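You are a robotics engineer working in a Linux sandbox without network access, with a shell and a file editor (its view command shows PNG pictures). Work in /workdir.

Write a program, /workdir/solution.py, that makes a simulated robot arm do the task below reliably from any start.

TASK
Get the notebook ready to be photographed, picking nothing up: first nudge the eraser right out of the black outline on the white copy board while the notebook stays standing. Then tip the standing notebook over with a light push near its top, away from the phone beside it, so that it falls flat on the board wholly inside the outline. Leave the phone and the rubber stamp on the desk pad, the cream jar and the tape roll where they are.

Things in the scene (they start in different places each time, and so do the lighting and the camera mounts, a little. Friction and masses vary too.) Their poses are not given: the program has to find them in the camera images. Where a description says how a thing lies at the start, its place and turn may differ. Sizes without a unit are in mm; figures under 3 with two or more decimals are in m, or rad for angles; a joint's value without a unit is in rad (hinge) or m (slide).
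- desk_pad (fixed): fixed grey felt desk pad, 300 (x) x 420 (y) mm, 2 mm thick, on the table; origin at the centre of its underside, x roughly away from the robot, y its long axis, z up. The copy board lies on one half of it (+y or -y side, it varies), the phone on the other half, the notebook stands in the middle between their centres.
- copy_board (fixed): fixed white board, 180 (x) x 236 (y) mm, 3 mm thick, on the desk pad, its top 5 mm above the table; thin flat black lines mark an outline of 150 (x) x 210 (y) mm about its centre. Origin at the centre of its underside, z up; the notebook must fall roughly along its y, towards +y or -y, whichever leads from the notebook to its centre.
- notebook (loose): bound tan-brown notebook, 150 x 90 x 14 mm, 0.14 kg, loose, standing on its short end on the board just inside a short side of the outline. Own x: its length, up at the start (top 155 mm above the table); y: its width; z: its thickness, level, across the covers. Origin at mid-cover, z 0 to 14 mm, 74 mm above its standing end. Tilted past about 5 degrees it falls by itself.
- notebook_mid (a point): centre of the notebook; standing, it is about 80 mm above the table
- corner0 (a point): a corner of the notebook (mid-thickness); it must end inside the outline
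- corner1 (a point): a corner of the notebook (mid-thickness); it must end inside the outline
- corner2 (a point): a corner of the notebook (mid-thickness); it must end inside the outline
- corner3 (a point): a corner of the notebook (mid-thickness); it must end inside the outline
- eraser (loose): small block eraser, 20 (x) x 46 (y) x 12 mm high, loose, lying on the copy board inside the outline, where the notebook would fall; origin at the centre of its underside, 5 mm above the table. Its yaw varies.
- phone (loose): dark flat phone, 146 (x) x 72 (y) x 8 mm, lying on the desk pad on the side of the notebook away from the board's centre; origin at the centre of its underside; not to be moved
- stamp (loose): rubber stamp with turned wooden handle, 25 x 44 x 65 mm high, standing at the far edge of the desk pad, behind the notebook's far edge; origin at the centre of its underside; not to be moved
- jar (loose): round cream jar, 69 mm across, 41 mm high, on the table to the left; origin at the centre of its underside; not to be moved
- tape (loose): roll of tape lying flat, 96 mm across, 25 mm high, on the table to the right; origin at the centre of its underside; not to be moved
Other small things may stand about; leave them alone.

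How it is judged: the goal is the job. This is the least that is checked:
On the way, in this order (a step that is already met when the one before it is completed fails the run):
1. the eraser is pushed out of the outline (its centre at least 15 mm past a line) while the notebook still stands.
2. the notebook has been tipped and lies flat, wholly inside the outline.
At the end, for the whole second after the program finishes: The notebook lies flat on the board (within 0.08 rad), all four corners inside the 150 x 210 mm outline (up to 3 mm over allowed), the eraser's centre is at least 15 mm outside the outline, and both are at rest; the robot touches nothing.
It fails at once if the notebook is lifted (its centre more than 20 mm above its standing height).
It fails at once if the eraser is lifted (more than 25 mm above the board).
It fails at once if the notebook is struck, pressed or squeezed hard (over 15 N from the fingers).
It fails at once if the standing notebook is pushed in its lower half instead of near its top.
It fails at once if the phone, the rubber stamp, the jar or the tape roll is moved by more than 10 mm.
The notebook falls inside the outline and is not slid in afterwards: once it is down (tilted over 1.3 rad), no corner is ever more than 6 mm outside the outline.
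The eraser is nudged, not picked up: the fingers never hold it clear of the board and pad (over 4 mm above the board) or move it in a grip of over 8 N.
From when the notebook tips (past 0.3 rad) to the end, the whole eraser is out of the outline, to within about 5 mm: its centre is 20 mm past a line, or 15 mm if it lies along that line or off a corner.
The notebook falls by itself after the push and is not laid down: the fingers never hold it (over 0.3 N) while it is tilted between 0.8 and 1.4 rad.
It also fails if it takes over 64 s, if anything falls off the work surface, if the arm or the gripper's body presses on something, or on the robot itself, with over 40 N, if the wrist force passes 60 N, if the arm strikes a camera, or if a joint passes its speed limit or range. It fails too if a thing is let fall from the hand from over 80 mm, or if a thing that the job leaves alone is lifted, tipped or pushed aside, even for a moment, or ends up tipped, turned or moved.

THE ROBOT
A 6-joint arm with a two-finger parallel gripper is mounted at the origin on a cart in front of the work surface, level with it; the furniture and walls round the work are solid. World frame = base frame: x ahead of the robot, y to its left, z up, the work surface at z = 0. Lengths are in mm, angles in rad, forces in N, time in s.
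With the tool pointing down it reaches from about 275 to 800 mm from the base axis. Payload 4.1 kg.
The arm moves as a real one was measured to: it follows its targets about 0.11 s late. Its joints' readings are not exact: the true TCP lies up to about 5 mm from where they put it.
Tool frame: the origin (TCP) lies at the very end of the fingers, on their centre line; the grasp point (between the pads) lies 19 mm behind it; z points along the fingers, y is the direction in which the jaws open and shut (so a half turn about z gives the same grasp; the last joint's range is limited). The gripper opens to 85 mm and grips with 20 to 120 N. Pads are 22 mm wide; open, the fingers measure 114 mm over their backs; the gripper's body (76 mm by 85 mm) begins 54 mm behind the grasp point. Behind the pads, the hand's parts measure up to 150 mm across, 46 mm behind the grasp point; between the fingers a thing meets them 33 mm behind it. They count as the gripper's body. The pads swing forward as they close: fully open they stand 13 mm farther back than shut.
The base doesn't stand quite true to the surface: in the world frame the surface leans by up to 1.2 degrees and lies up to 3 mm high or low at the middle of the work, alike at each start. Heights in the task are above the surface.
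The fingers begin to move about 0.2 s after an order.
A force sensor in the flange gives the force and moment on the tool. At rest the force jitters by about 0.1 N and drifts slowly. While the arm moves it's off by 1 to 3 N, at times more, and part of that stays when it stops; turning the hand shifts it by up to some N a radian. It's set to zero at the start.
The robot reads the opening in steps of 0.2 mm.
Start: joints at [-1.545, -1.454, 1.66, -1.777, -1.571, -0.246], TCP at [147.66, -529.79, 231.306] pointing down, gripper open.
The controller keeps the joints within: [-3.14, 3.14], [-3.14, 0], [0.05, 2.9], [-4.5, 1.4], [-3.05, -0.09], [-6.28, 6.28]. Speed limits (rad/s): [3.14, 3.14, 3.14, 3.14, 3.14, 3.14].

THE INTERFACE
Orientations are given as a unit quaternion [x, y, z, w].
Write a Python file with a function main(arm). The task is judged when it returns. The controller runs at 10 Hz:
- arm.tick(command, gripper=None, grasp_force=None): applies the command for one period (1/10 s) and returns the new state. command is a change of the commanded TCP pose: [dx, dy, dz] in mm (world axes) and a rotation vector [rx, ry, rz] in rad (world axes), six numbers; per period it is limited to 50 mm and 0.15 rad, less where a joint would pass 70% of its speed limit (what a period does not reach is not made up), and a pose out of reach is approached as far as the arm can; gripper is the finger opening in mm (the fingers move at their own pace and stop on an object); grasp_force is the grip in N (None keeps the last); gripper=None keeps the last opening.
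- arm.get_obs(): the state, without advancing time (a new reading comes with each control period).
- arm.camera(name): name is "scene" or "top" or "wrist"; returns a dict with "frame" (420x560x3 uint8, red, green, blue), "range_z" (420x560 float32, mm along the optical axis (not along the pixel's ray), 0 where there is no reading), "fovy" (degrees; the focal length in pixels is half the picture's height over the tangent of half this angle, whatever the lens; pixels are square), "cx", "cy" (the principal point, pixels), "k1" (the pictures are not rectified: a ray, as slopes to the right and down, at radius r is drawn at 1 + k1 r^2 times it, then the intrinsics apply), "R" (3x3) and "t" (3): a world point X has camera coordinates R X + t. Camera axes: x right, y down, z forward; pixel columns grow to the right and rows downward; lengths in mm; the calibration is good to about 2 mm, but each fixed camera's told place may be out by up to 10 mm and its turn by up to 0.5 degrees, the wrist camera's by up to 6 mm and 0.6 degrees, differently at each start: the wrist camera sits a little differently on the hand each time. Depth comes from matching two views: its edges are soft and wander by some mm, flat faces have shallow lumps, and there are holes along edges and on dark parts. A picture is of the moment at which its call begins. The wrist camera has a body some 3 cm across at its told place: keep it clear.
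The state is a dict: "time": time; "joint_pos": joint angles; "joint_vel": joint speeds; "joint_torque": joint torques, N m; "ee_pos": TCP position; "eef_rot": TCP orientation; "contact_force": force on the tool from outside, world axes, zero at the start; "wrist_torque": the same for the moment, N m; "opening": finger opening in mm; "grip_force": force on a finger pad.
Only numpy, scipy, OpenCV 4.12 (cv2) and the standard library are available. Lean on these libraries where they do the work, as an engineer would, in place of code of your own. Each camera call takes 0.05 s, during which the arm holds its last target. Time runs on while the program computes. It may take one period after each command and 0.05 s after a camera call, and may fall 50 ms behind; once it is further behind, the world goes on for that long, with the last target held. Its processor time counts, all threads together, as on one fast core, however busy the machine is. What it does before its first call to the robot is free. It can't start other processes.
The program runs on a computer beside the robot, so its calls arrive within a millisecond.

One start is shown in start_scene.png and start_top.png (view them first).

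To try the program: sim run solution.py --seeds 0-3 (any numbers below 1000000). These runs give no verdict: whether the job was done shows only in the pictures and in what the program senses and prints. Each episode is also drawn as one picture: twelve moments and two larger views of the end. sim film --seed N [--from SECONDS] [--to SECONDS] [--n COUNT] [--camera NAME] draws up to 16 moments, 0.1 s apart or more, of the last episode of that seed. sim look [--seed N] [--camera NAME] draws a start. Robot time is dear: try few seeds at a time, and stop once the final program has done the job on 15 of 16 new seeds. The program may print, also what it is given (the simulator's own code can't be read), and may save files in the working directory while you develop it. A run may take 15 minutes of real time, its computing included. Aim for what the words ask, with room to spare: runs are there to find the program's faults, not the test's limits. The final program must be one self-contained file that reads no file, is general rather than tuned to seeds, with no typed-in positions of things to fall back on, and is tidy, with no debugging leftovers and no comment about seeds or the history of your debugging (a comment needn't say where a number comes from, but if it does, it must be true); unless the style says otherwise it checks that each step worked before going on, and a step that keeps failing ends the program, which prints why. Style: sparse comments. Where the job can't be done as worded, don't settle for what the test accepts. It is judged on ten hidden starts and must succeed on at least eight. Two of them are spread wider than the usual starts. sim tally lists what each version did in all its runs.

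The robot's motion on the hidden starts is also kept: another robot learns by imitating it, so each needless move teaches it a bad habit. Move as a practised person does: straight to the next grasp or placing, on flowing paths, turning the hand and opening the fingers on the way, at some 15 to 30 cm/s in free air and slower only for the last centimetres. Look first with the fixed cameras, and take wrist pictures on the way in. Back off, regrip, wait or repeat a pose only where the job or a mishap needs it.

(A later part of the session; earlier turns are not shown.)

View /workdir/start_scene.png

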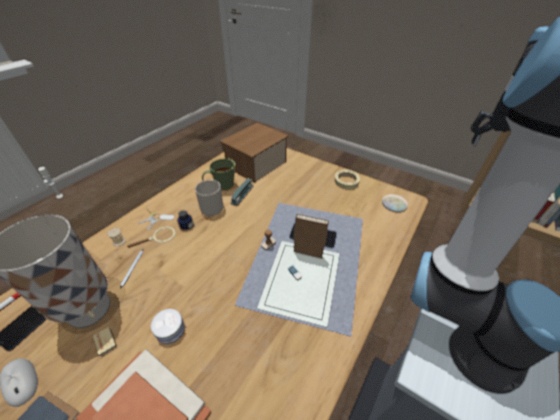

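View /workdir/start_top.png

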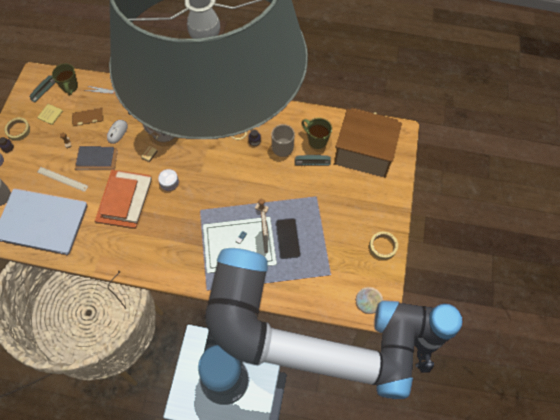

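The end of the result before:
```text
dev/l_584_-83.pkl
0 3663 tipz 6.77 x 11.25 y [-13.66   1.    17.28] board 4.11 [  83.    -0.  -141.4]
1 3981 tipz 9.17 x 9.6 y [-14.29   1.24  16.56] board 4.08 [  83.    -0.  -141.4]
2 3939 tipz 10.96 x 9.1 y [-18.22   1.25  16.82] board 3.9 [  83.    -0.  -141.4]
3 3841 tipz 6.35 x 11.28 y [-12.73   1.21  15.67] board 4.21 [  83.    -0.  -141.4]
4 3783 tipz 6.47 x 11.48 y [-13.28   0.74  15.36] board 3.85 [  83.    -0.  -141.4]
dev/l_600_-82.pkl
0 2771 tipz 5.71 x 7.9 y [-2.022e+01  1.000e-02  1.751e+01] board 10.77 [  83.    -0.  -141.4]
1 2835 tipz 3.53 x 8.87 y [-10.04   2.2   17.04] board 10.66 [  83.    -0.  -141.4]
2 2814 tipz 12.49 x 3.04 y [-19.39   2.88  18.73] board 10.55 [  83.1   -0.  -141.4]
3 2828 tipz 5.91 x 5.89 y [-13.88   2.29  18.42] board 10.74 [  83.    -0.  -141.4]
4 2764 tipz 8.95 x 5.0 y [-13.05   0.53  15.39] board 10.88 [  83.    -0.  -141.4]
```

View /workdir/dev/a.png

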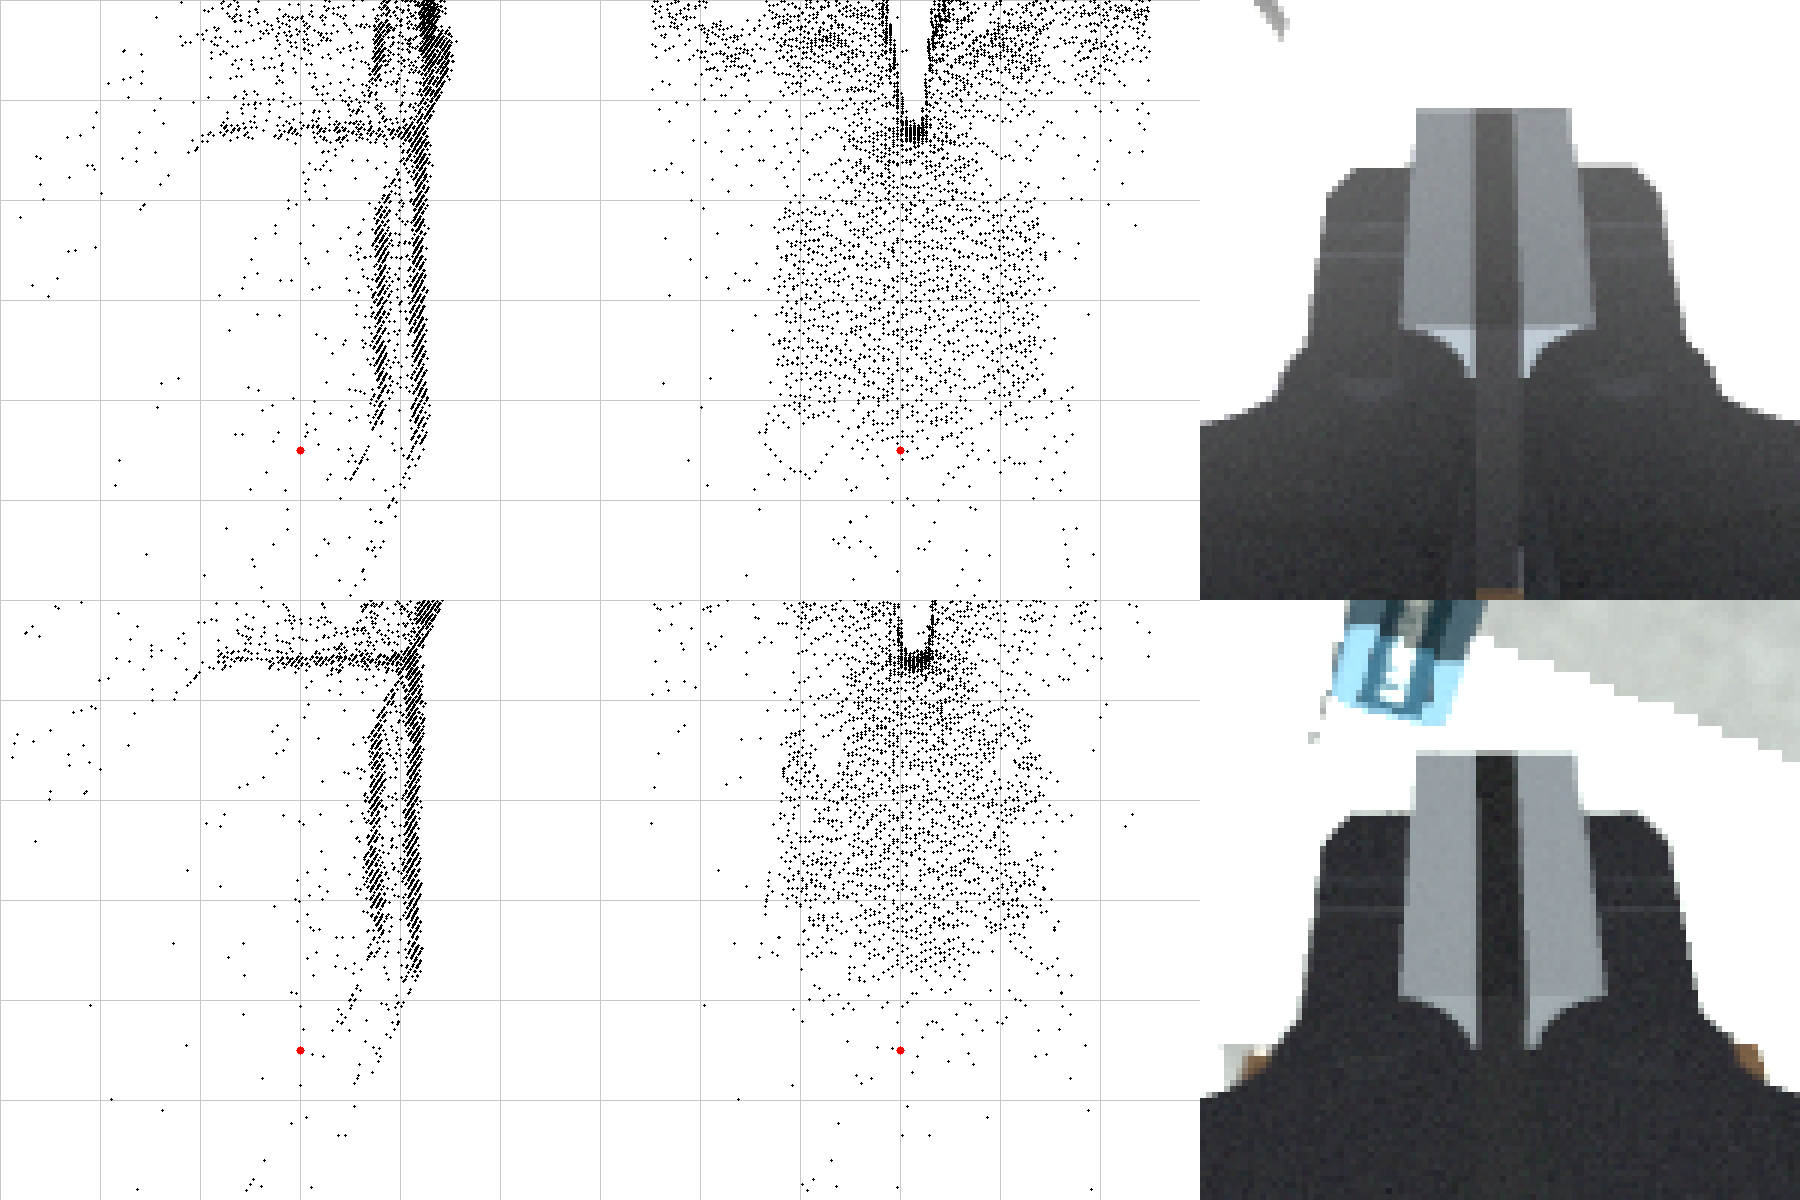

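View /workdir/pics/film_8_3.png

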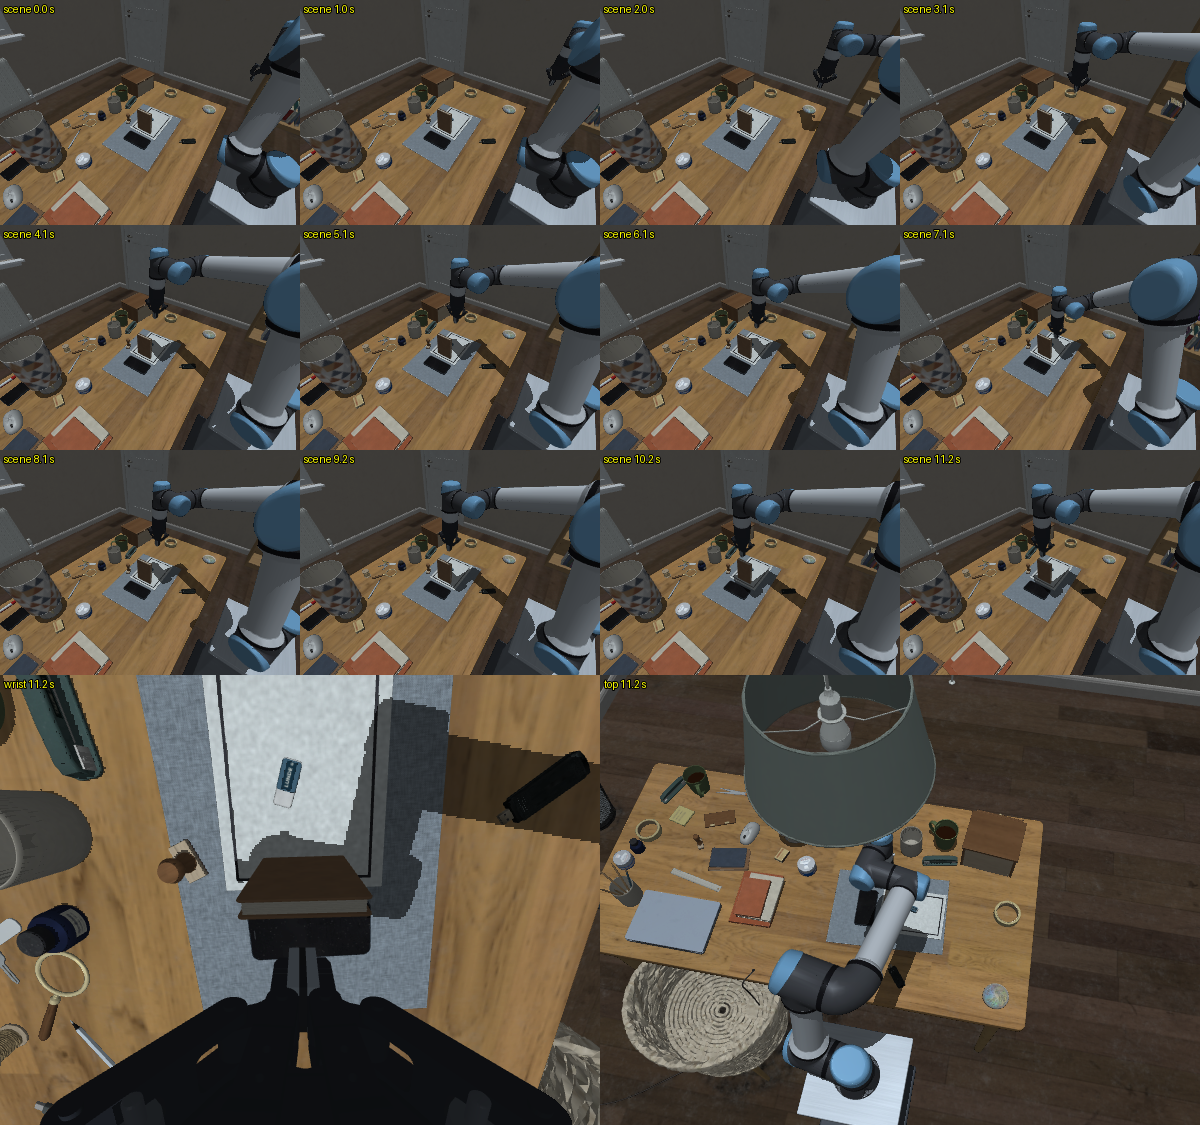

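```bash
cd /workdir; cat > solution.py <<'E'
"""Nudge the eraser out of the outline, then tip the notebook into it.

Board frame: origin at the outline's centre on the board's top, y the way the notebook
falls, z up. A hand pose is (x, y, z, yaw, lean): yaw is the heading of the tool's x axis
(the camera side) and lean tilts the wrist towards that side. Units are mm, rad and s.
"""
from collections import deque, namedtuple

import cv2
import numpy as np
from scipy.spatial import cKDTree
from scipy.spatial.transform import Rotation

cv2.setNumThreads(1)

BOARD = np.array([180.0, 236.0])
OUTLINE = np.array([150.0, 210.0])
BOARD_TOP = 5.0
BOOK_WIDTH, BOOK_THICK, BOOK_HEIGHT = 90.0, 14.0, 150.0
ERASER = np.array([20.0, 46.0])

PAD_HALF_WIDTH, PAD_LENGTH, FINGER_THICK = 11.0, 37.5, 14.5
# Spheres round the shut hand: towards the camera, across, height above the tip, radius.
HAND = np.array([[0, 0, 15, 15], [0, 0, 35, 18], [0, 25, 50, 20], [0, -25, 50, 20],
                 [0, 55, 68, 21], [0, -55, 68, 21], [0, 45, 95, 22], [0, -45, 95, 22],
                 [0, 0, 95, 45], [0, 0, 125, 45], [0, 0, 155, 45], [83, 0, 141, 25]], float)

PERIOD = 0.1
FAST, NEAR, NUDGE, TIP = 270.0, 200.0, 80.0, 50.0
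TURN_RATE = 1.2
FORCE_LIMIT = 12.0
NUDGE_HEIGHT = 3.5
NUDGE_RADIUS = 80.0
NUDGE_PAST_LINE = 23.0
TIP_HEIGHT = BOOK_HEIGHT - 22.0
TIP_STROKE = 22.0
TRIES = 3

# A rectangle on the board; its own x axis lies at `angle`.
Rect = namedtuple("Rect", "centre angle size")


class Failure(Exception):
    pass


def heading(angle):
    return np.array([np.cos(angle), np.sin(angle)])


def axes(angle):
    return np.array([heading(angle), heading(angle + np.pi / 2)])


def corners(rect):
    signs = np.array([[1, 1], [1, -1], [-1, -1], [-1, 1]])
    return rect.centre + (signs * rect.size / 2) @ axes(rect.angle)


class Frame:
    def __init__(self, origin, yaw, normal=(0.0, 0.0, 1.0)):
        self.origin, self.yaw = np.asarray(origin, float), yaw
        z = np.asarray(normal) / np.linalg.norm(normal)
        y = np.cross(z, [*heading(yaw), 0.0])
        y /= np.linalg.norm(y)
        self.axes = np.array([np.cross(y, z), y, z])

    def world(self, points):
        return self.origin + np.asarray(points) @ self.axes

    def local(self, points):
        return (points - self.origin) @ self.axes.T

    def pose(self, x, y, z, turn=0.0, lean=0.0):
        """World hand pose; with no turn the camera is on the board's +y side."""
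        return np.r_[self.world([x, y, z]), self.yaw + np.pi / 2 + turn, lean]


class View:
    def __init__(self, shot):
        self.rgb, self.depth = shot["frame"], shot["range_z"]
        self.R = np.asarray(shot["R"])
        self.eye = -self.R.T @ shot["t"]
        self.focal = self.depth.shape[0] / 2 / np.tan(np.radians(shot["fovy"]) / 2)
        self.centre, self.k1 = np.array([shot["cx"], shot["cy"]]), shot["k1"]

    def cloud(self, step=1):
        rows, cols = step * np.array(np.nonzero(self.depth[::step, ::step]))
        x, y = (cols - self.centre[0]) / self.focal, (rows - self.centre[1]) / self.focal
        drawn = x * x + y * y
        scale = 1.0
        for _ in range(3):
            scale = 1 + self.k1 * drawn / scale ** 2
        depth = self.depth[rows, cols]
        return np.c_[x / scale * depth, y / scale * depth, depth] @ self.R + self.eye

    def sample(self, grid):
        """Whiteness at a grid of world points, and how far above each the seen surface is."""
        cam = (grid - self.eye) @ self.R.T
        ray = cam[..., :2] / np.maximum(cam[..., 2:], 1.0)
        r2 = np.minimum(ray[..., :1] ** 2 + ray[..., 1:] ** 2, 2.0)
        pixels = (ray * (1 + self.k1 * r2) * self.focal + self.centre).astype(np.float32)
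        rgb = cv2.remap(self.rgb, pixels, None, cv2.INTER_LINEAR)
        depth = cv2.remap(self.depth, pixels, None, cv2.INTER_NEAREST)
        height = (1 - depth / cam[..., 2]) * (self.eye[2] - grid[..., 2])
        return rgb.min(-1).astype(np.float32), np.where(depth > 0, height, np.nan)


def locate_board(views):
    """Rough board pose: the white rectangle of its size in a plan view of the table."""
    cell = 4.0
    x, y = np.mgrid[200:900:cell, -450:450:cell]
    grid = np.dstack([x, y, np.full_like(x, BOARD_TOP)])
    white, count = np.zeros(x.shape), np.zeros(x.shape)
    for view in views:
        value, height = view.sample(grid)
        seen = np.abs(height) < 35
        white += seen * np.clip((value / np.percentile(value[seen], 98) - 0.78) / 0.14, 0, 1)
        count += seen
    white = np.where(count > 0, white / np.maximum(count, 1), 0.3).astype(np.float32)
    box = np.round(BOARD[::-1] / cell).astype(int)
    fits = []
    for degrees in range(-60, 61, 3):
        warp = cv2.getRotationMatrix2D((x.shape[1] / 2, x.shape[0] / 2), degrees, 1)
        turned = cv2.warpAffine(white, warp, x.shape[::-1])
        _, score, _, at = cv2.minMaxLoc(cv2.blur(turned, box) - cv2.blur(turned, box + 10))
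        fits.append((score, -np.radians(degrees), *cv2.invertAffineTransform(warp) @ [*at, 1]))
    score, yaw, col, row = max(fits)
    if score < 0.06:
        raise Failure("the fixed cameras do not show the copy board")
    return Frame([x[0, 0] + row * cell, y[0, 0] + col * cell, BOARD_TOP], yaw)


def fit_board(view, cloud, guess):
    """Board pose as one view has it: the plane from depth, the rest from the black lines."""
    points = guess.local(cloud)
    points = points[(np.abs(points) < [70, 95, 30]).all(1)]
    if len(points) < 200:
        return None
    design = np.c_[points[:, :2], np.ones(len(points))]
    plane = np.array([0, 0, np.median(points[:, 2])])
    for band in (5.0, 3.0, 2.0):
        near = np.abs(design @ plane - points[:, 2]) < band
        plane = np.linalg.lstsq(design[near], points[near, 2], rcond=None)[0]
    level = Frame(guess.world([0, 0, plane[2]]), guess.yaw, np.r_[-plane[:2], 1] @ guess.axes)

    cell, reach = 1.5, 35
    x, y = np.mgrid[-120:120:cell, -150:150:cell]
    value, height = view.sample(level.world(np.dstack([x, y, np.zeros_like(x)])))
    paper = cv2.morphologyEx(value, cv2.MORPH_CLOSE, np.ones((7, 7)))
    darkness = 1 - value / np.maximum(paper, 1)
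    ink = (darkness > 0.12) & (paper > 0.25 * paper.max()) & ~(np.abs(height) > 6)
    spots, weight = np.c_[x[ink], y[ink]], (darkness * paper / paper.max())[ink]
    fits = []
    for turn in np.radians(np.arange(-7, 7.1, 0.5)):
        score, shift = [], []
        for along, half in zip(axes(turn) @ spots.T, (OUTLINE / 2).astype(int)):
            votes = np.bincount(np.round(along).astype(int) + 250, weight, 500)
            votes = np.convolve(votes, [1, 2, 3, 2, 1], "same") / 3
            middle = np.arange(-reach, reach + 1) + 250
            both = votes[middle - half] + votes[middle + half]
            score.append(both.max())
            shift.append(both.argmax() - reach)
        fits.append((sum(score), min(score), turn, *shift))
    _, weakest, turn, *shift = max(fits)
    if weakest < 10:
        return None
    return Frame(level.world([*(shift @ axes(turn)), 0]), level.yaw + turn, level.axes[2])


def find_standing_book(points, eye):
    """Footprint of the standing notebook, from the cover that faces the camera."""
    xy = points[(np.abs(points - [0, -85, 85]) < [80, 45, 60]).all(1), :2]
    if len(xy) < 100:
        return None
    fits = []
    for angle in np.radians(np.arange(-25, 26)):
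        votes = np.bincount(np.round(xy @ axes(angle)[1]).astype(int) + 200, minlength=400)
        votes = np.convolve(votes, [1, 2, 2, 2, 1], "same")
        fits.append((votes.max(), angle, votes.argmax() - 200))
    _, angle, face = max(fits)
    across, through = axes(angle) @ xy.T
    low, high = np.percentile(across[np.abs(through - face) < 3], [1, 99])
    if high - low < 0.6 * BOOK_WIDTH:
        return None
    middle = face - np.sign(eye[:2] @ axes(angle)[1] - face) * BOOK_THICK / 2
    centre = np.array([(low + high) / 2, middle]) @ axes(angle)
    return Rect(centre, angle, np.array([BOOK_WIDTH, BOOK_THICK]))


def find_lying(points, size, near):
    """The low flat thing of the given (short, long) size that lies nearest to `near`."""
    span = np.array([170, 160])
    xy = points[(np.abs(points - [0, 0, 12.5]) < [*span, 7.5]).all(1), :2]
    mask = np.zeros(2 * span, np.uint8)
    mask[tuple((xy + span).astype(int).T)] = 1
    mask = cv2.morphologyEx(mask, cv2.MORPH_CLOSE, np.ones((3, 3)))
    mask = cv2.morphologyEx(mask, cv2.MORPH_OPEN, cv2.getStructuringElement(cv2.MORPH_ELLIPSE, (7, 7)))
    found = []
    for contour in cv2.findContours(mask.T.copy(), cv2.RETR_EXTERNAL, cv2.CHAIN_APPROX_NONE)[0]:
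        m = cv2.moments(contour)
        if m["m00"] < 0.5 * size.prod():
            continue
        spread, directions = np.linalg.eigh([[m["mu20"], m["mu11"]], [m["mu11"], m["mu02"]]])
        if (np.abs(np.sqrt(12 * spread / m["m00"]) - size) < 5 + 0.05 * size).all():
            centre = np.array([m["m10"], m["m01"]]) / m["m00"] + 0.5 - span
            found.append(Rect(centre, np.arctan2(directions[1, 0], directions[0, 0]), size))
    return min(found, key=lambda rect: np.linalg.norm(rect.centre - near), default=None)


def camera_offset(points):
    """How far the wrist camera misplaces the shut pads, from points in the tool frame."""
    pads = points[(np.abs(points - [10, 0, -18]) < [14, 24, 9]).all(1)]
    if len(pads) < 100:
        return None
    y = np.percentile(pads[:, 1], [10, 20, 80, 90]).mean()
    x = np.median(pads[np.abs(pads[:, 1] - y) < 4, 0]) - PAD_HALF_WIDTH
    # The pads' upper ends show through the slit between the fingers.
    ends = points[(np.abs(points - [x, y, -PAD_LENGTH]) < [7, 2, 10]).all(1)]
    if len(ends) < 10:
        return None
    return np.array([x, y, np.median(ends[:, 2]) + PAD_LENGTH])


def past_line(rect):
    """Gap between the outline and a rectangle outside it; negative if they overlap."""
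    points = corners(rect)
    return (np.maximum(points.min(0), -points.max(0)) - OUTLINE / 2).max()


def nudge_stroke(eraser, face, lean):
    """Hand poses that meet one face of the eraser squarely and steer it over a long line."""
    angle = eraser.angle + face * np.pi / 2
    side = np.sign(np.cos(angle))
    turn = np.arctan(np.tan(angle))
    if abs(turn) > 1.1:
        return None
    size = np.roll(eraser.size, face)
    standoff = size[0] / 2 + FINGER_THICK
    z = NUDGE_HEIGHT + PAD_HALF_WIDTH * np.sin(lean)
    step, centre = 2.0, eraser.centre
    poses = [[*(centre - side * heading(turn) * (standoff + 10)), z, turn, lean]]
    while True:
        poses.append([*(centre - side * heading(turn) * standoff), z, turn, lean])
        if (side * corners(Rect(centre, turn, size))[:, 0]).min() > OUTLINE[0] / 2 + NUDGE_PAST_LINE:
            return np.array(poses), centre
        centre = centre + side * heading(turn) * step
        turn -= np.clip(turn, -step / NUDGE_RADIUS, step / NUDGE_RADIUS)


def clearance(poses, book, clutter):
    """Least distance from the hand to the notebook and the clutter over board-frame poses."""
    tilts = Rotation.from_euler("ZY", poses[:, 3:] + [np.pi / 2, 0]).as_matrix()
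    centres = poses[:, None, :3] + HAND[:, :3] @ tilts.transpose(0, 2, 1)
    outside = np.dstack([np.abs((centres[..., :2] - book.centre) @ axes(book.angle).T) - book.size / 2,
                         centres[..., 2] - BOOK_HEIGHT])
    to_book = np.linalg.norm(np.maximum(outside, 0), axis=-1)
    # The third-nearest point, so that stray depth readings do not count.
    to_clutter = clutter.query(centres, k=3, distance_upper_bound=70)[0][..., -1]
    return (np.minimum(to_book, to_clutter) - HAND[:, 3]).min()


def plan_nudge(eraser, book, clutter):
    options = []
    for face in range(4):
        for lean in (0.0, 0.12, 0.24):
            stroke = nudge_stroke(eraser, face, lean)
            if stroke is None:
                break
            poses, goal = stroke
            room = clearance(np.vstack([poses[::5], poses[-1]]), book, clutter)
            cost = (np.linalg.norm(goal - eraser.centre) + 60 * (face % 2) + 400 * lean
                    + 12 * max(0, 18 - room))
            options.append((cost, room, poses, goal))
    _, room, poses, goal = min(options, key=lambda option: option[0])
    if room < 3:
        raise Failure("there is no room for the hand beside the eraser")
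    return poses, goal


class Hand:
    """Leads a target along straight legs and commands its moving average, so paths flow."""

    WINDOW = np.array([1, 2, 3, 3, 2, 1]) / 12

    def __init__(self, arm):
        self.arm, self.state = arm, arm.get_obs()
        tool_x = Rotation.from_quat(self.state["eef_rot"]).apply([1, 0, 0])
        self.hold(np.r_[self.state["ee_pos"], np.arctan2(tool_x[1], tool_x[0]), 0.0])

    def hold(self, pose):
        self.command = pose
        self.targets = deque([pose] * len(self.WINDOW), len(self.WINDOW))

    def tick(self, target):
        self.targets.append(target)
        old, new = self.command, self.WINDOW @ self.targets
        turn = Rotation.from_euler("ZY", new[3:]) * Rotation.from_euler("ZY", old[3:]).inv()
        self.state = self.arm.tick(np.r_[new[:3] - old[:3], turn.as_rotvec()], gripper=0, grasp_force=20)
        self.command = new

    def follow(self, legs, guarded=False):
        """Run (pose, speed) legs without stopping; False if the force guard cut them short."""
        poses = np.array([self.targets[-1]] + [pose for pose, _ in legs])
        steps = np.diff(poses, axis=0)
        times = np.maximum(np.linalg.norm(steps[:, :3], axis=1) / [speed for _, speed in legs],
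                           np.linalg.norm(steps[:, 3:], axis=1) / TURN_RATE)
        times = np.r_[0, np.cumsum(times)]
        free = self.state["contact_force"]
        for t in np.linspace(0, times[-1], max(1, round(times[-1] / PERIOD)) + 1)[1:]:
            self.tick(np.array([np.interp(t, times, column) for column in poses.T]))
            if guarded and np.linalg.norm(self.state["contact_force"] - free) > FORCE_LIMIT:
                self.hold(np.r_[self.state["ee_pos"], self.command[3:]] + [0, 0, 3, 0, 0])
                return False
        return True

    def settle(self):
        for _ in self.WINDOW:
            self.tick(self.targets[-1])

    def look(self):
        """Wrist view, corrected by where it shows the pads, and its points below the hand."""
        view = View(self.arm.camera("wrist"))
        tool = Rotation.from_quat(self.state["eef_rot"]).as_matrix()
        cloud = view.cloud()
        in_tool = (cloud - self.state["ee_pos"]) @ tool
        offset = camera_offset(in_tool[in_tool[:, 2] < 0])
        if offset is None:
            return None
        view.eye = view.eye - tool @ offset
        return view, cloud[in_tool[:, 2] > 15] - tool @ offset


class Job:
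    def __init__(self, arm):
        self.arm, self.hand = arm, Hand(arm)
        self.board = self.book = self.eraser = self.clutter = None

    def observe(self, read, complaint):
        """Take a wrist picture on the move; only if `read` gets nothing, stop and look again."""
        for _ in range(TRIES):
            seen = self.hand.look()
            result = seen and read(*seen)
            if result:
                return result
            self.hand.settle()
        raise Failure(complaint)

    def survey(self):
        scene, top = View(self.arm.camera("scene")), View(self.arm.camera("top"))
        rough = locate_board([scene, top])
        cloud = scene.cloud()
        points = rough.local(cloud)
        tall = points[(np.abs(points - [0, 0, 100]) < [70, 130, 55]).all(1)]
        if len(tall) < 100:
            raise Failure("no notebook stands on the board")
        if np.median(tall[:, 1]) > 0:
            rough = Frame(rough.origin, rough.yaw - np.pi)
        self.board = fit_board(scene, cloud, rough) or rough
        points = self.board.local(cloud)
        self.book = find_standing_book(points, self.board.local(scene.eye))
        if self.book is None:
            raise Failure("the scene camera does not show the notebook's cover")
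        off_board = (np.abs(points[:, :2]) > BOARD / 2 + 10).any(1)
        self.clutter = cKDTree(points[off_board & (np.abs(points - [0, 0, 112]) < [280, 280, 100]).all(1)])

    def approach(self):
        """Come in over the board's near side, from where the fingers do not hide the eraser."""
        near = np.sign(self.board.local(np.zeros(3))[0])
        self.hand.follow([(self.board.pose(near * 110, 0, 215), FAST),
                          (self.board.pose(near * 30, 5, 180), NEAR)])

        def read(view, cloud):
            board = fit_board(view, cloud[::3], self.board)
            eraser = board and find_lying(board.local(cloud), ERASER, (0, 0))
            return eraser and (board, eraser)

        self.board, self.eraser = self.observe(read, "the wrist camera does not show the outline and the eraser")

    def nudge_eraser(self):
        hand, pose = self.hand, self.board.pose
        for _ in range(TRIES):
            stroke, goal = plan_nudge(self.eraser, self.book, self.clutter)
            hand.follow([(pose(*stroke[0] + [0, 0, 25, 0, 0]), NEAR)])
            if not hand.follow([(pose(*p), NUDGE) for p in stroke], guarded=True):
                print("The fingers met something firm; backing off.")
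            x, y, z = self.board.local(hand.targets[-1][:3])
            turn, lean = hand.targets[-1][3:] - pose(0, 0, 0)[3:]
            back = np.sign(goal[0]) * heading(turn)
            book_x, book_y = self.book.centre
            hand.follow([(pose(x, y, z, turn, lean), NUDGE), (hand.targets[-1], NUDGE)])
            hand.follow([(pose(*([x, y] - 8 * back), z + 14, turn, lean), NUDGE),
                         (pose(0.6 * x, max(y, book_y + 70), 110), NEAR),
                         (pose(0.8 * book_x + 0.2 * x, book_y + 25, BOOK_HEIGHT + 35), NEAR)])

            def read(view, cloud):
                points = self.board.local(cloud)
                book = find_standing_book(points[::3], self.board.local(view.eye))
                eraser = find_lying(points, ERASER, goal)
                return book and eraser and (book, eraser)

            self.book, self.eraser = self.observe(read, "the eraser or the standing notebook is not to be seen")
            if past_line(self.eraser) > 8:
                print(f"The eraser is {past_line(self.eraser):.0f} mm clear of the outline.")
                return
            print("The eraser is not clear of the outline yet.")
            hand.follow([(pose(0.5 * self.eraser.centre[0], book_y + 85, BOOK_HEIGHT), NEAR)])
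        raise Failure("the eraser would not leave the outline")

    def tip_notebook(self):
        def at(through, z):
            """Pose with the pads' leading side `through` mm past the notebook's back cover."""
            xy = self.book.centre + axes(self.book.angle)[1] * (through - BOOK_THICK / 2 - PAD_HALF_WIDTH)
            return self.board.pose(*xy, z, self.book.angle)

        def read(view, cloud):
            points = self.board.local(cloud)
            lying = find_lying(points, np.array([BOOK_WIDTH, BOOK_HEIGHT]), (0, 0))
            standing = find_standing_book(points[::3], self.board.local(view.eye))
            return (lying or standing) and (lying, standing)

        for attempt in range(TRIES):
            stroke = TIP_STROKE + 8 * attempt
            self.hand.follow([(at(-18, BOOK_HEIGHT + 35), NEAR), (at(-18, TIP_HEIGHT), 130.0)])
            if self.hand.follow([(at(stroke, TIP_HEIGHT), TIP)], guarded=True):
                self.hand.follow([(at(stroke + 5, BOOK_HEIGHT + 35), 130.0)])
            else:
                self.hand.follow([(at(-18, BOOK_HEIGHT + 35), 130.0)])
            self.hand.settle()
            lying, self.book = self.observe(read, "the notebook neither stands nor lies flat on the board")
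            if lying:
                margin = (OUTLINE / 2 - np.abs(corners(lying))).min()
                if margin < 0:
                    raise Failure(f"the notebook fell {-margin:.0f} mm over the line")
                print(f"The notebook lies flat, {margin:.0f} mm inside the outline.")
                return
            print("The notebook still stands.")
        raise Failure("the notebook would not tip")


def main(arm):
    job = Job(arm)
    try:
        job.survey()
        job.approach()
        job.nudge_eraser()
        job.tip_notebook()
    except Failure as failure:
        print(f"Stopped: {failure}.")
E
cat > dev/off.py <<'E'
import sys;sys.path.insert(0,'.')
from solution import *
import glob,pickle,time
np.set_printoptions(precision=2,suppress=True)
class A:
    def __init__(s,d):s.d=d
    def get_obs(s):return s.d['obs']
    def camera(s,n):return s.d[n]
for f in sorted(glob.glob('dev/[gl]_*')):
    d=pickle.load(open(f,'rb'));j=Job(A(d));t=time.process_time();j.survey()
    print(f,round(time.process_time()-t,3),j.board.origin,round(j.board.yaw,3),j.board.axes[2]*57,j.book[:2],j.clutter.n)
    for c,o in d.get('shots',[]):
        d['wrist']=c;j.hand.state=o;t=time.process_time()
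        v,cl=j.hand.look();t1=time.process_time();b=fit_board(v,cl[::3],j.board);P=b.local(cl);e=find_lying(P,ERASER,(0,0));t2=time.process_time()
        p=e and plan_nudge(e,j.book,j.clutter);t3=time.process_time()
        k=find_standing_book(P[::3],b.local(v.eye))
        print('  ',(View(c).eye-v.eye)@Rotation.from_quat(o['eef_rot']).as_matrix(),b.origin,round(b.yaw,3),b.axes[2]*57,e and np.r_[e[0],e[1]],k and np.r_[k[0],k[1]],p and p[1],np.diff([t,t1,t2,t3])*1000)
E
OMP_NUM_THREADS=1 python3 dev/off.py
```

```text
dev/g_0_896.pkl 0.269 [600. -82.   5.] -3.142 [ 0.  0. 57.] (array([  3.88, -98.93]), np.float64(0.03490658503988659)) 1782
dev/g_1_895.pkl 0.178 [536.85 -17.6   -3.56] -3.499 [ 0.75 -1.48 56.98] (array([  1.34, -85.21]), np.float64(0.08726646259971647)) 615
dev/g_2_890.pkl 0.174 [631.57 -16.32   5.  ] -3.508 [ 0.  0. 57.] (array([ 24.33, -84.59]), np.float64(0.017453292519943295)) 2311
dev/g_3_893.pkl 0.145 [591.06 -12.09   5.  ] -2.775 [ 0.  0. 57.] (array([-15.09, -74.13]), np.float64(-0.06981317007977318)) 891
dev/g_4_931.pkl 0.148 [550.97  47.84   5.97] -0.209 [ 1.3  -0.16 56.98] (array([ 14.27, -80.76]), np.float64(0.017453292519943295)) 110
dev/g_5_928.pkl 0.204 [584.23 -83.84   5.  ] -3.508 [ 0.  0. 57.] (array([ -7.05, -95.91]), np.float64(0.13962634015954636)) 1830
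dev/l_584_-83.pkl 0.285 [584.23 -83.84   5.  ] -3.508 [ 0.  0. 57.] (array([ -7.05, -95.91]), np.float64(0.13962634015954636)) 1830
   [1.02 1.1  4.89] [598.52 -82.89   8.72] -3.508 [ 0.58 -0.15 57.  ] [-38.61   6.02  -2.55] [ -3.29 -89.84   0.1 ] [-109.8    -7.91] [62.37 42.64 65.28]
   [0.83 1.01 4.42] [598.52 -82.89   8.3 ] -3.508 [ 0.53 -0.13 57.  ] [-38.58   6.34  -2.59] None [-108.21   -6.13] [117.51  42.81  62.01]
   [0.99 0.85 5.1 ] [598.16 -83.83   8.82] -3.508 [ 0.5  -0.11 57.  ] None None None [53.36 40.59  0.01]
   [0.89 0.83 5.03] [597.58 -82.53   8.94] -3.508 [ 0.52 -0.07 57.  ] [-39.48   7.08  -2.59] [-14.88 -91.05   0.1 ] [-109.08   -5.46] [49.66 39.83 58.81]
   [0.96 0.88 4.86] [598.52 -82.89   8.41] -3.508 [ 0.48 -0.25 57.  ] [-39.25   7.22  -2.6 ] [ -3.22 -89.83   0.1 ] [-108.97   -4.91] [67.52 41.17 57.44]
dev/l_600_-82.pkl 0.209 [600. -82.   5.] -3.142 [ 0.  0. 57.] (array([  3.88, -98.93]), np.float64(0.03490658503988659)) 1782
   [ 0.32  1.31 -2.54] [600.65 -71.97   8.24] -3.107 [ 0.4  -0.11 57.  ] [-13.85  -2.66   2.83] [  0.43 -87.     0.  ] [-109.41    1.42] [77.61 39.09 21.4 ]
   [ 0.27  1.25 -1.76] [600.69 -72.97   9.09] -3.107 [ 0.44 -0.16 57.  ] [-13.86  -2.32   2.73] [-29.93 -77.48  -0.33] [-108.83    4.89] [49.29 28.87 16.12]
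   [ 0.37  1.91 -1.83] [601.76 -72.95   8.97] -3.115 [ 0.44 -0.2  57.  ] None None None [42.28 37.21  0.01]
   [ 0.21  1.66 -1.88] [600.76 -72.98   8.97] -3.115 [ 0.45 -0.11 57.  ] [-13.26  -3.05   2.8 ] [  0.9  -87.03  -0.02] [-108.69    1.83] [46.91 34.73 13.81]
Traceback (most recent call last):
  File "/workdir/dev/off.py", line 14, in <module>
    v,cl=j.hand.look();t1=time.process_time();b=fit_board(v,cl[::3],j.board);P=b.local(cl);e=find_lying(P,ERASER,(0,0));t2=time.process_time()
                                                                               ^^^^^^^
AttributeError: 'NoneType' object has no attribute 'local'
```

```bash
cd /workdir; cat > dev/ink.py <<'E'
import sys;sys.path.insert(0,'.')
from solution import *
import glob,pickle
rows=[]
for f in sorted(glob.glob('dev/g_*')):
    d=pickle.load(open(f,'rb'));s,t=View(d['scene']),View(d['top']);g=locate_board([s,t])
    x, y = np.mgrid[-120:120:1.5, -150:150:1.5]
    value, height = s.sample(g.world(np.dstack([x, y, np.zeros_like(x)])))
    paper = cv2.morphologyEx(value, cv2.MORPH_CLOSE, np.ones((7, 7)))
    dk = 1 - value / np.maximum(paper, 1)
    print(np.nanmedian(height))
    rows.append(np.vstack([value,np.clip(dk*800,0,255),np.nan_to_num(np.clip(height*10+128,0,255))]))
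cv2.imwrite('dev/a.png',cv2.resize(np.hstack(rows),None,fx=1.5,fy=1.5))
E
python3 dev/ink.py
```

View /workdir/dev/a.png

```text
-1.2318569340916823
-8.552052181472918
2.5551202148476206
-7.415561874213342
0.7735703907103851
5.914190165167338
[ WARN:0@1.012] global loadsave.cpp:1063 imwrite_ Unsupported depth image for selected encoder is fallbacked to CV_8U.
```

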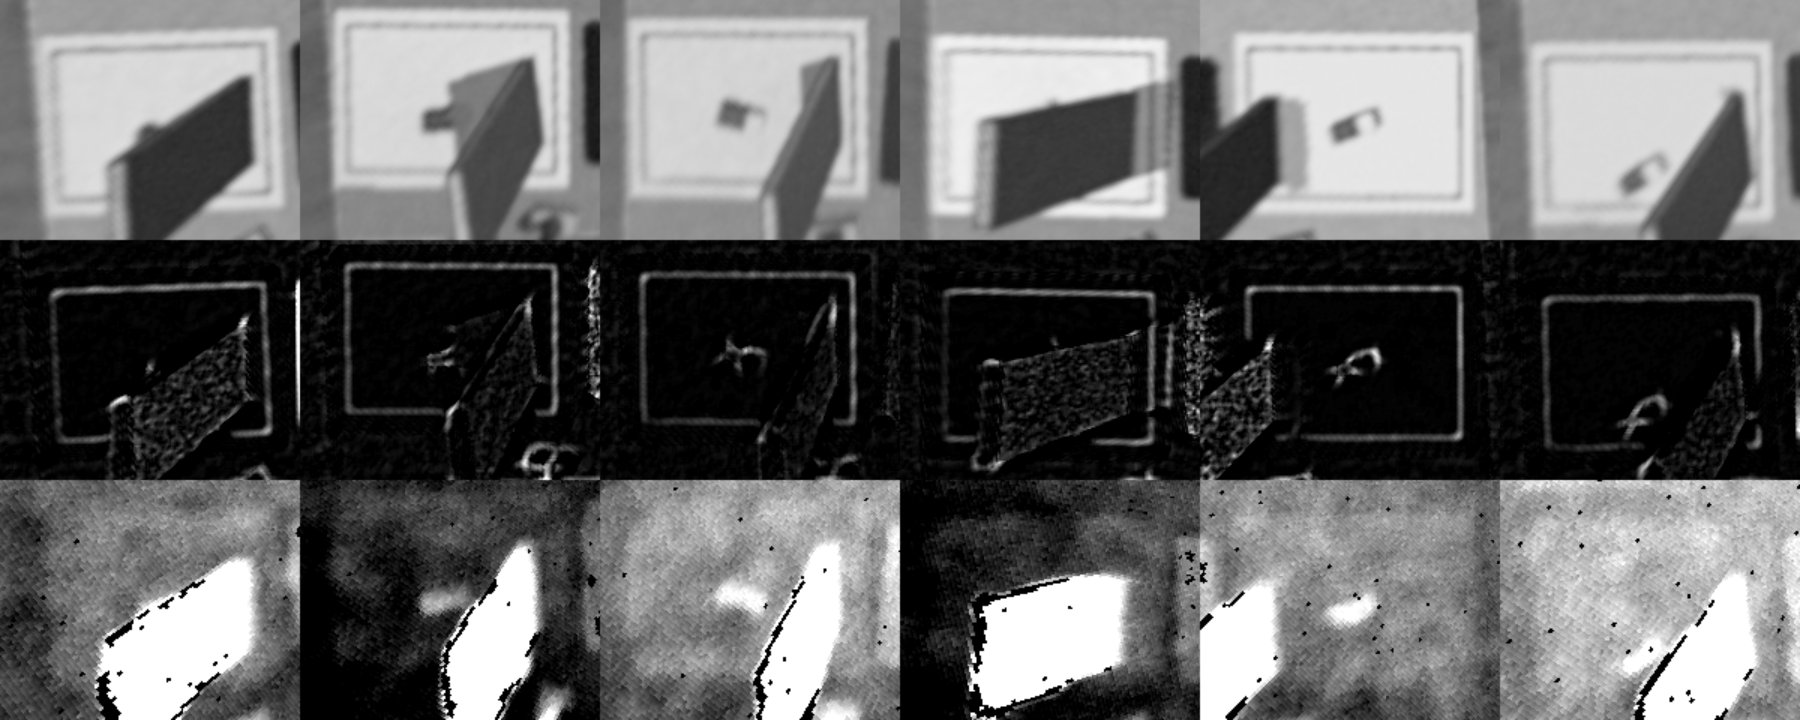

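```bash
cd /workdir; python3 - <<'E'
s=open('solution.py').read()
def R(a,b):
    global s
    assert s.count(a)==1,(a,s.count(a)); s=s.replace(a,b)
R('''class Frame:''','''def within(points, centre, half):
    low, high = np.subtract(centre, half, dtype=float), np.add(centre, half, dtype=float)
    return points[cv2.inRange(points[:, None], low, high).ravel() > 0]


def transform(points, rotation, shift):
    moved = cv2.transform(points.reshape(-1, 1, 3), np.c_[rotation, shift])
    return moved.reshape(points.shape)


class Frame:''')
R("return (points - self.origin) @ self.axes.T","return transform(points, self.axes, -self.axes @ self.origin)")
a=s.index("    def cloud(");b=s.index("    def sample")
s=s[:a]+'''    def cloud(self):
        rows, cols = np.indices(self.depth.shape, np.float32)
        x, y = (cols - self.cx) / self.focal, (rows - self.cy) / self.focal
        drawn = x * x + y * y
        scale = 1.0
        for _ in range(3):
            scale = 1 + self.k1 * drawn / scale ** 2
        points = cv2.merge([x / scale * self.depth, y / scale * self.depth, self.depth])
        return transform(points.reshape(-1, 3).compress(self.depth.ravel() > 0, 0), self.R.T, self.eye)

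'''+s[b:]
R('''self.focal = self.depth.shape[0] / 2 / np.tan(np.radians(shot["fovy"]) / 2)
        self.centre, self.k1 = np.array([shot["cx"], shot["cy"]]), shot["k1"]''','''self.focal = float(self.depth.shape[0] / 2 / np.tan(np.radians(shot["fovy"]) / 2))
        self.cx, self.cy, self.k1 = float(shot["cx"]), float(shot["cy"]), float(shot["k1"])''')
R("self.focal + self.centre)","self.focal + [self.cx, self.cy])")
R("cam = (grid - self.eye) @ self.R.T","cam = transform(grid, self.R, -self.R @ self.eye)")
R('''    points = guess.local(cloud)
    points = points[(np.abs(points) < [70, 95, 30]).all(1)]
''','''    points = within(guess.local(cloud), [0, 0, 0], [70, 95, 30])
''')
R("np.ones((7, 7)))\n    darkness","np.ones((9, 9)))\n    darkness")
R("darkness > 0.12","darkness > 0.07")
R("(darkness * paper / paper.max())[ink]","(np.minimum(darkness / 0.2, 1) * paper / paper.max())[ink]")
R("weakest < 10","weakest < 25")
R("points[(np.abs(points - [0, -85, 85]) < [80, 45, 60]).all(1), :2]","within(points, [0, -85, 85], [80, 45, 60])[:, :2]")
R("points[(np.abs(points - [0, 0, 12.5]) < [*span, 7.5]).all(1), :2]","within(points, [0, 0, 12.5], [*span - 1, 7.5])[:, :2]")
R("points[(np.abs(points - [10, 0, -18]) < [14, 24, 9]).all(1)]","within(points, [10, 0, -18], [14, 24, 9])")
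R("points[(np.abs(points - [x, y, -PAD_LENGTH]) < [7, 2, 10]).all(1)]","within(points, [x, y, -PAD_LENGTH], [7, 2, 10])")
R("points[(np.abs(points - [0, 0, 100]) < [70, 130, 55]).all(1)]","within(points, [0, 0, 100], [70, 130, 55])")
R('''        off_board = (np.abs(points[:, :2]) > BOARD / 2 + 10).any(1)
        self.clutter = cKDTree(points[off_board & (np.abs(points - [0, 0, 112]) < [280, 280, 100]).all(1)])
''','''        raised = within(points, [0, 0, 112], [280, 280, 100])
        self.clutter = cKDTree(raised[(np.abs(raised[:, :2]) > BOARD / 2 + 10).any(1)])
''')
R('''        in_tool = (cloud - self.state["ee_pos"]) @ tool
        offset = camera_offset(in_tool[in_tool[:, 2] < 0])
''','''        in_tool = transform(cloud, tool.T, -tool.T @ self.state["ee_pos"])
        offset = camera_offset(in_tool)
''')
R("cloud[in_tool[:, 2] > 15] - tool @ offset","transform(cloud.compress(in_tool[:, 2] > 15, 0), np.eye(3), -tool @ offset)")
a=s.index("def nudge_stroke");b=s.index("def clearance")
s=s[:a]+'''def nudge_stroke(eraser, face):
    """Fingertip (x, y, turn) poses that meet one face of the eraser squarely and steer it on an
    arc straight over a long line, and where the eraser ends; None if the face is too oblique."""
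    angle = eraser.angle + face * np.pi / 2
    side, first_turn = np.sign(np.cos(angle)), np.arctan(np.tan(angle))
    if abs(first_turn) > 1.1:
        return None
    depth, width = np.roll(eraser.size, face) / 2
    run = np.arange(0, 260, 2.0)
    turn = np.sign(first_turn) * np.maximum(abs(first_turn) - run / NUDGE_RADIUS, 0)
    forward = side * heading(turn).T
    centres = eraser.centre + 2.0 * (np.cumsum(forward, 0) - forward)
    rear = side * centres[:, 0] - depth * np.cos(turn) - width * np.abs(np.sin(turn))
    end = np.argmax(rear > OUTLINE[0] / 2 + NUDGE_PAST_LINE)
    poses = np.c_[centres - forward * (depth + FINGER_THICK), turn][:end + 1]
    return np.vstack([poses[0] - [*forward[0] * 10, 0], poses]), centres[end]


'''+s[b:]
R('''        for lean in (0.0, 0.12, 0.24):
            stroke = nudge_stroke(eraser, face, lean)
            if stroke is None:
                break
            poses, goal = stroke
''','''        stroke = nudge_stroke(eraser, face)
        if stroke is None:
            continue
        path, goal = stroke
        for lean in (0.0, 0.12, 0.24):
            poses = np.insert(path, [2, 3], [NUDGE_HEIGHT + PAD_HALF_WIDTH * np.sin(lean), lean], 1)
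''')
R("poses[::5]","poses[::8]")
R("12 * max(0, 18 - room))\n            options.append((cost, room, poses, goal))\n","12 * max(0, ROOM - room))\n            options.append((cost, room, poses, goal))\n            if room > ROOM:\n                break\n")
R("TIP_HEIGHT =","ROOM = 18.0\nTIP_HEIGHT =")
R('''            hand.follow([(pose(x, y, z, turn, lean), NUDGE), (hand.targets[-1], NUDGE)])
            hand.follow([(pose(*([x, y] - 8 * back), z + 14, turn, lean), NUDGE),''','''            # The short leg at a crawl lets the averaged command finish the stroke.
            hand.follow([(pose(*([x, y] - back), z, turn, lean), 4.0),
                         (pose(*([x, y] - 8 * back), z + 14, turn, lean), NUDGE),''')
open('solution.py','w').write(s)
E
sed -i 's/b=fit_board(v,cl\[::3\],j.board);/b=fit_board(v,cl[::3],j.board) or b;/' dev/off.py
OMP_NUM_THREADS=1 python3 dev/off.py
```

```text
dev/g_0_896.pkl 0.12 [602.65 -71.9    3.9 ] -3.107 [ 0.53 -0.23 57.  ] (array([  4.09, -89.  ]), np.float64(0.0)) 1897
dev/g_1_895.pkl 0.108 [535.22 -18.97  -3.58] -3.508 [ 0.75 -1.48 56.98] (array([  1.51, -87.32]), np.float64(0.10471975511965978)) 619
dev/g_2_890.pkl 0.094 [619.08 -12.6    7.4 ] -3.508 [ 0.79 -1.15 56.98] (array([ 13.2 , -86.78]), np.float64(0.017453292519943295)) 1728
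dev/g_3_893.pkl 0.103 [599.74 -15.18  -1.39] -2.775 [-0.55 -2.25 56.95] (array([ -9.37, -82.62]), np.float64(-0.05235987755982989)) 1331
dev/g_4_931.pkl 0.112 [550.97  47.84   5.97] -0.209 [ 1.3  -0.16 56.98] (array([ 14.27, -80.76]), np.float64(0.017453292519943295)) 110
dev/g_5_928.pkl 0.119 [592.56 -81.68  11.12] -3.508 [ 0.49 -0.13 57.  ] (array([  0.86, -90.76]), np.float64(0.13962634015954636)) 1414
dev/l_584_-83.pkl 0.159 [592.56 -81.68  11.12] -3.508 [ 0.49 -0.13 57.  ] (array([  0.86, -90.76]), np.float64(0.13962634015954636)) 1414
   [1.02 1.1  4.89] [598.5  -82.89   8.73] -3.508 [ 0.56 -0.13 57.  ] [-38.63   6.02  -2.56] [ -3.33 -89.84   0.1 ] [-109.83   -7.86] [20.21 21.28  6.92]
   [0.83 1.01 4.42] [598.13 -83.82   8.3 ] -3.508 [ 0.51 -0.12 57.  ] [-38.58   5.34  -2.59] None [-108.21   -7.13] [36.13 23.63  5.09]
   [0.99 0.85 5.1 ] [598.14 -83.82   8.83] -3.508 [ 0.48 -0.12 57.  ] None None None [35.66 26.99  0.01]
   [0.89 0.83 5.03] [598.14 -83.82   8.95] -3.508 [ 0.51 -0.07 57.  ] [-38.47   6.09  -2.59] [-13.92 -91.96   0.1 ] [-108.07   -6.47] [36.1  23.23  6.57]
   [0.96 0.88 4.86] [598.13 -83.82   8.41] -3.508 [ 0.48 -0.26 57.  ] [-39.31   6.17  -2.6 ] [ -3.24 -90.84   0.1 ] [-109.06   -5.86] [25.08 25.62  6.31]
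dev/l_600_-82.pkl 0.094 [602.65 -71.9    3.9 ] -3.107 [ 0.53 -0.23 57.  ] (array([  4.09, -89.  ]), np.float64(0.0)) 1897
   [ 0.32  1.31 -2.54] [601.69 -71.95   8.23] -3.107 [ 0.41 -0.1  57.  ] [-12.85  -2.77   2.83] [  1.48 -87.     0.  ] [-108.4     1.39] [20.71 24.43  1.78]
   [ 0.27  1.25 -1.76] [601.73 -72.96   9.09] -3.107 [ 0.43 -0.18 57.  ] [-12.9   -2.41   2.73] [-28.87 -77.89  -0.31] [-109.87    4.81] [18.5  23.17  1.73]
   [ 0.37  1.91 -1.83] [601.73 -72.96   8.98] -3.107 [ 0.43 -0.22 57.  ] None None None [14.11 22.51  0.01]
   [ 0.21  1.66 -1.88] [601.7  -71.96   8.97] -3.107 [ 0.44 -0.13 57.  ] [-12.37  -1.99   2.8 ] [  0.83 -86.03  -0.02] [-109.78    3.  ] [22.62 23.34  1.63]
   [ 0.34  1.94 -1.88] [602.32 -89.94   8.54] -3.107 [ 0.41 -0.26 57.  ] [-13.35 -20.68   2.83] [   0.78 -105.      0.  ] [108.22 -24.74] [20.29 29.68  3.23]
```

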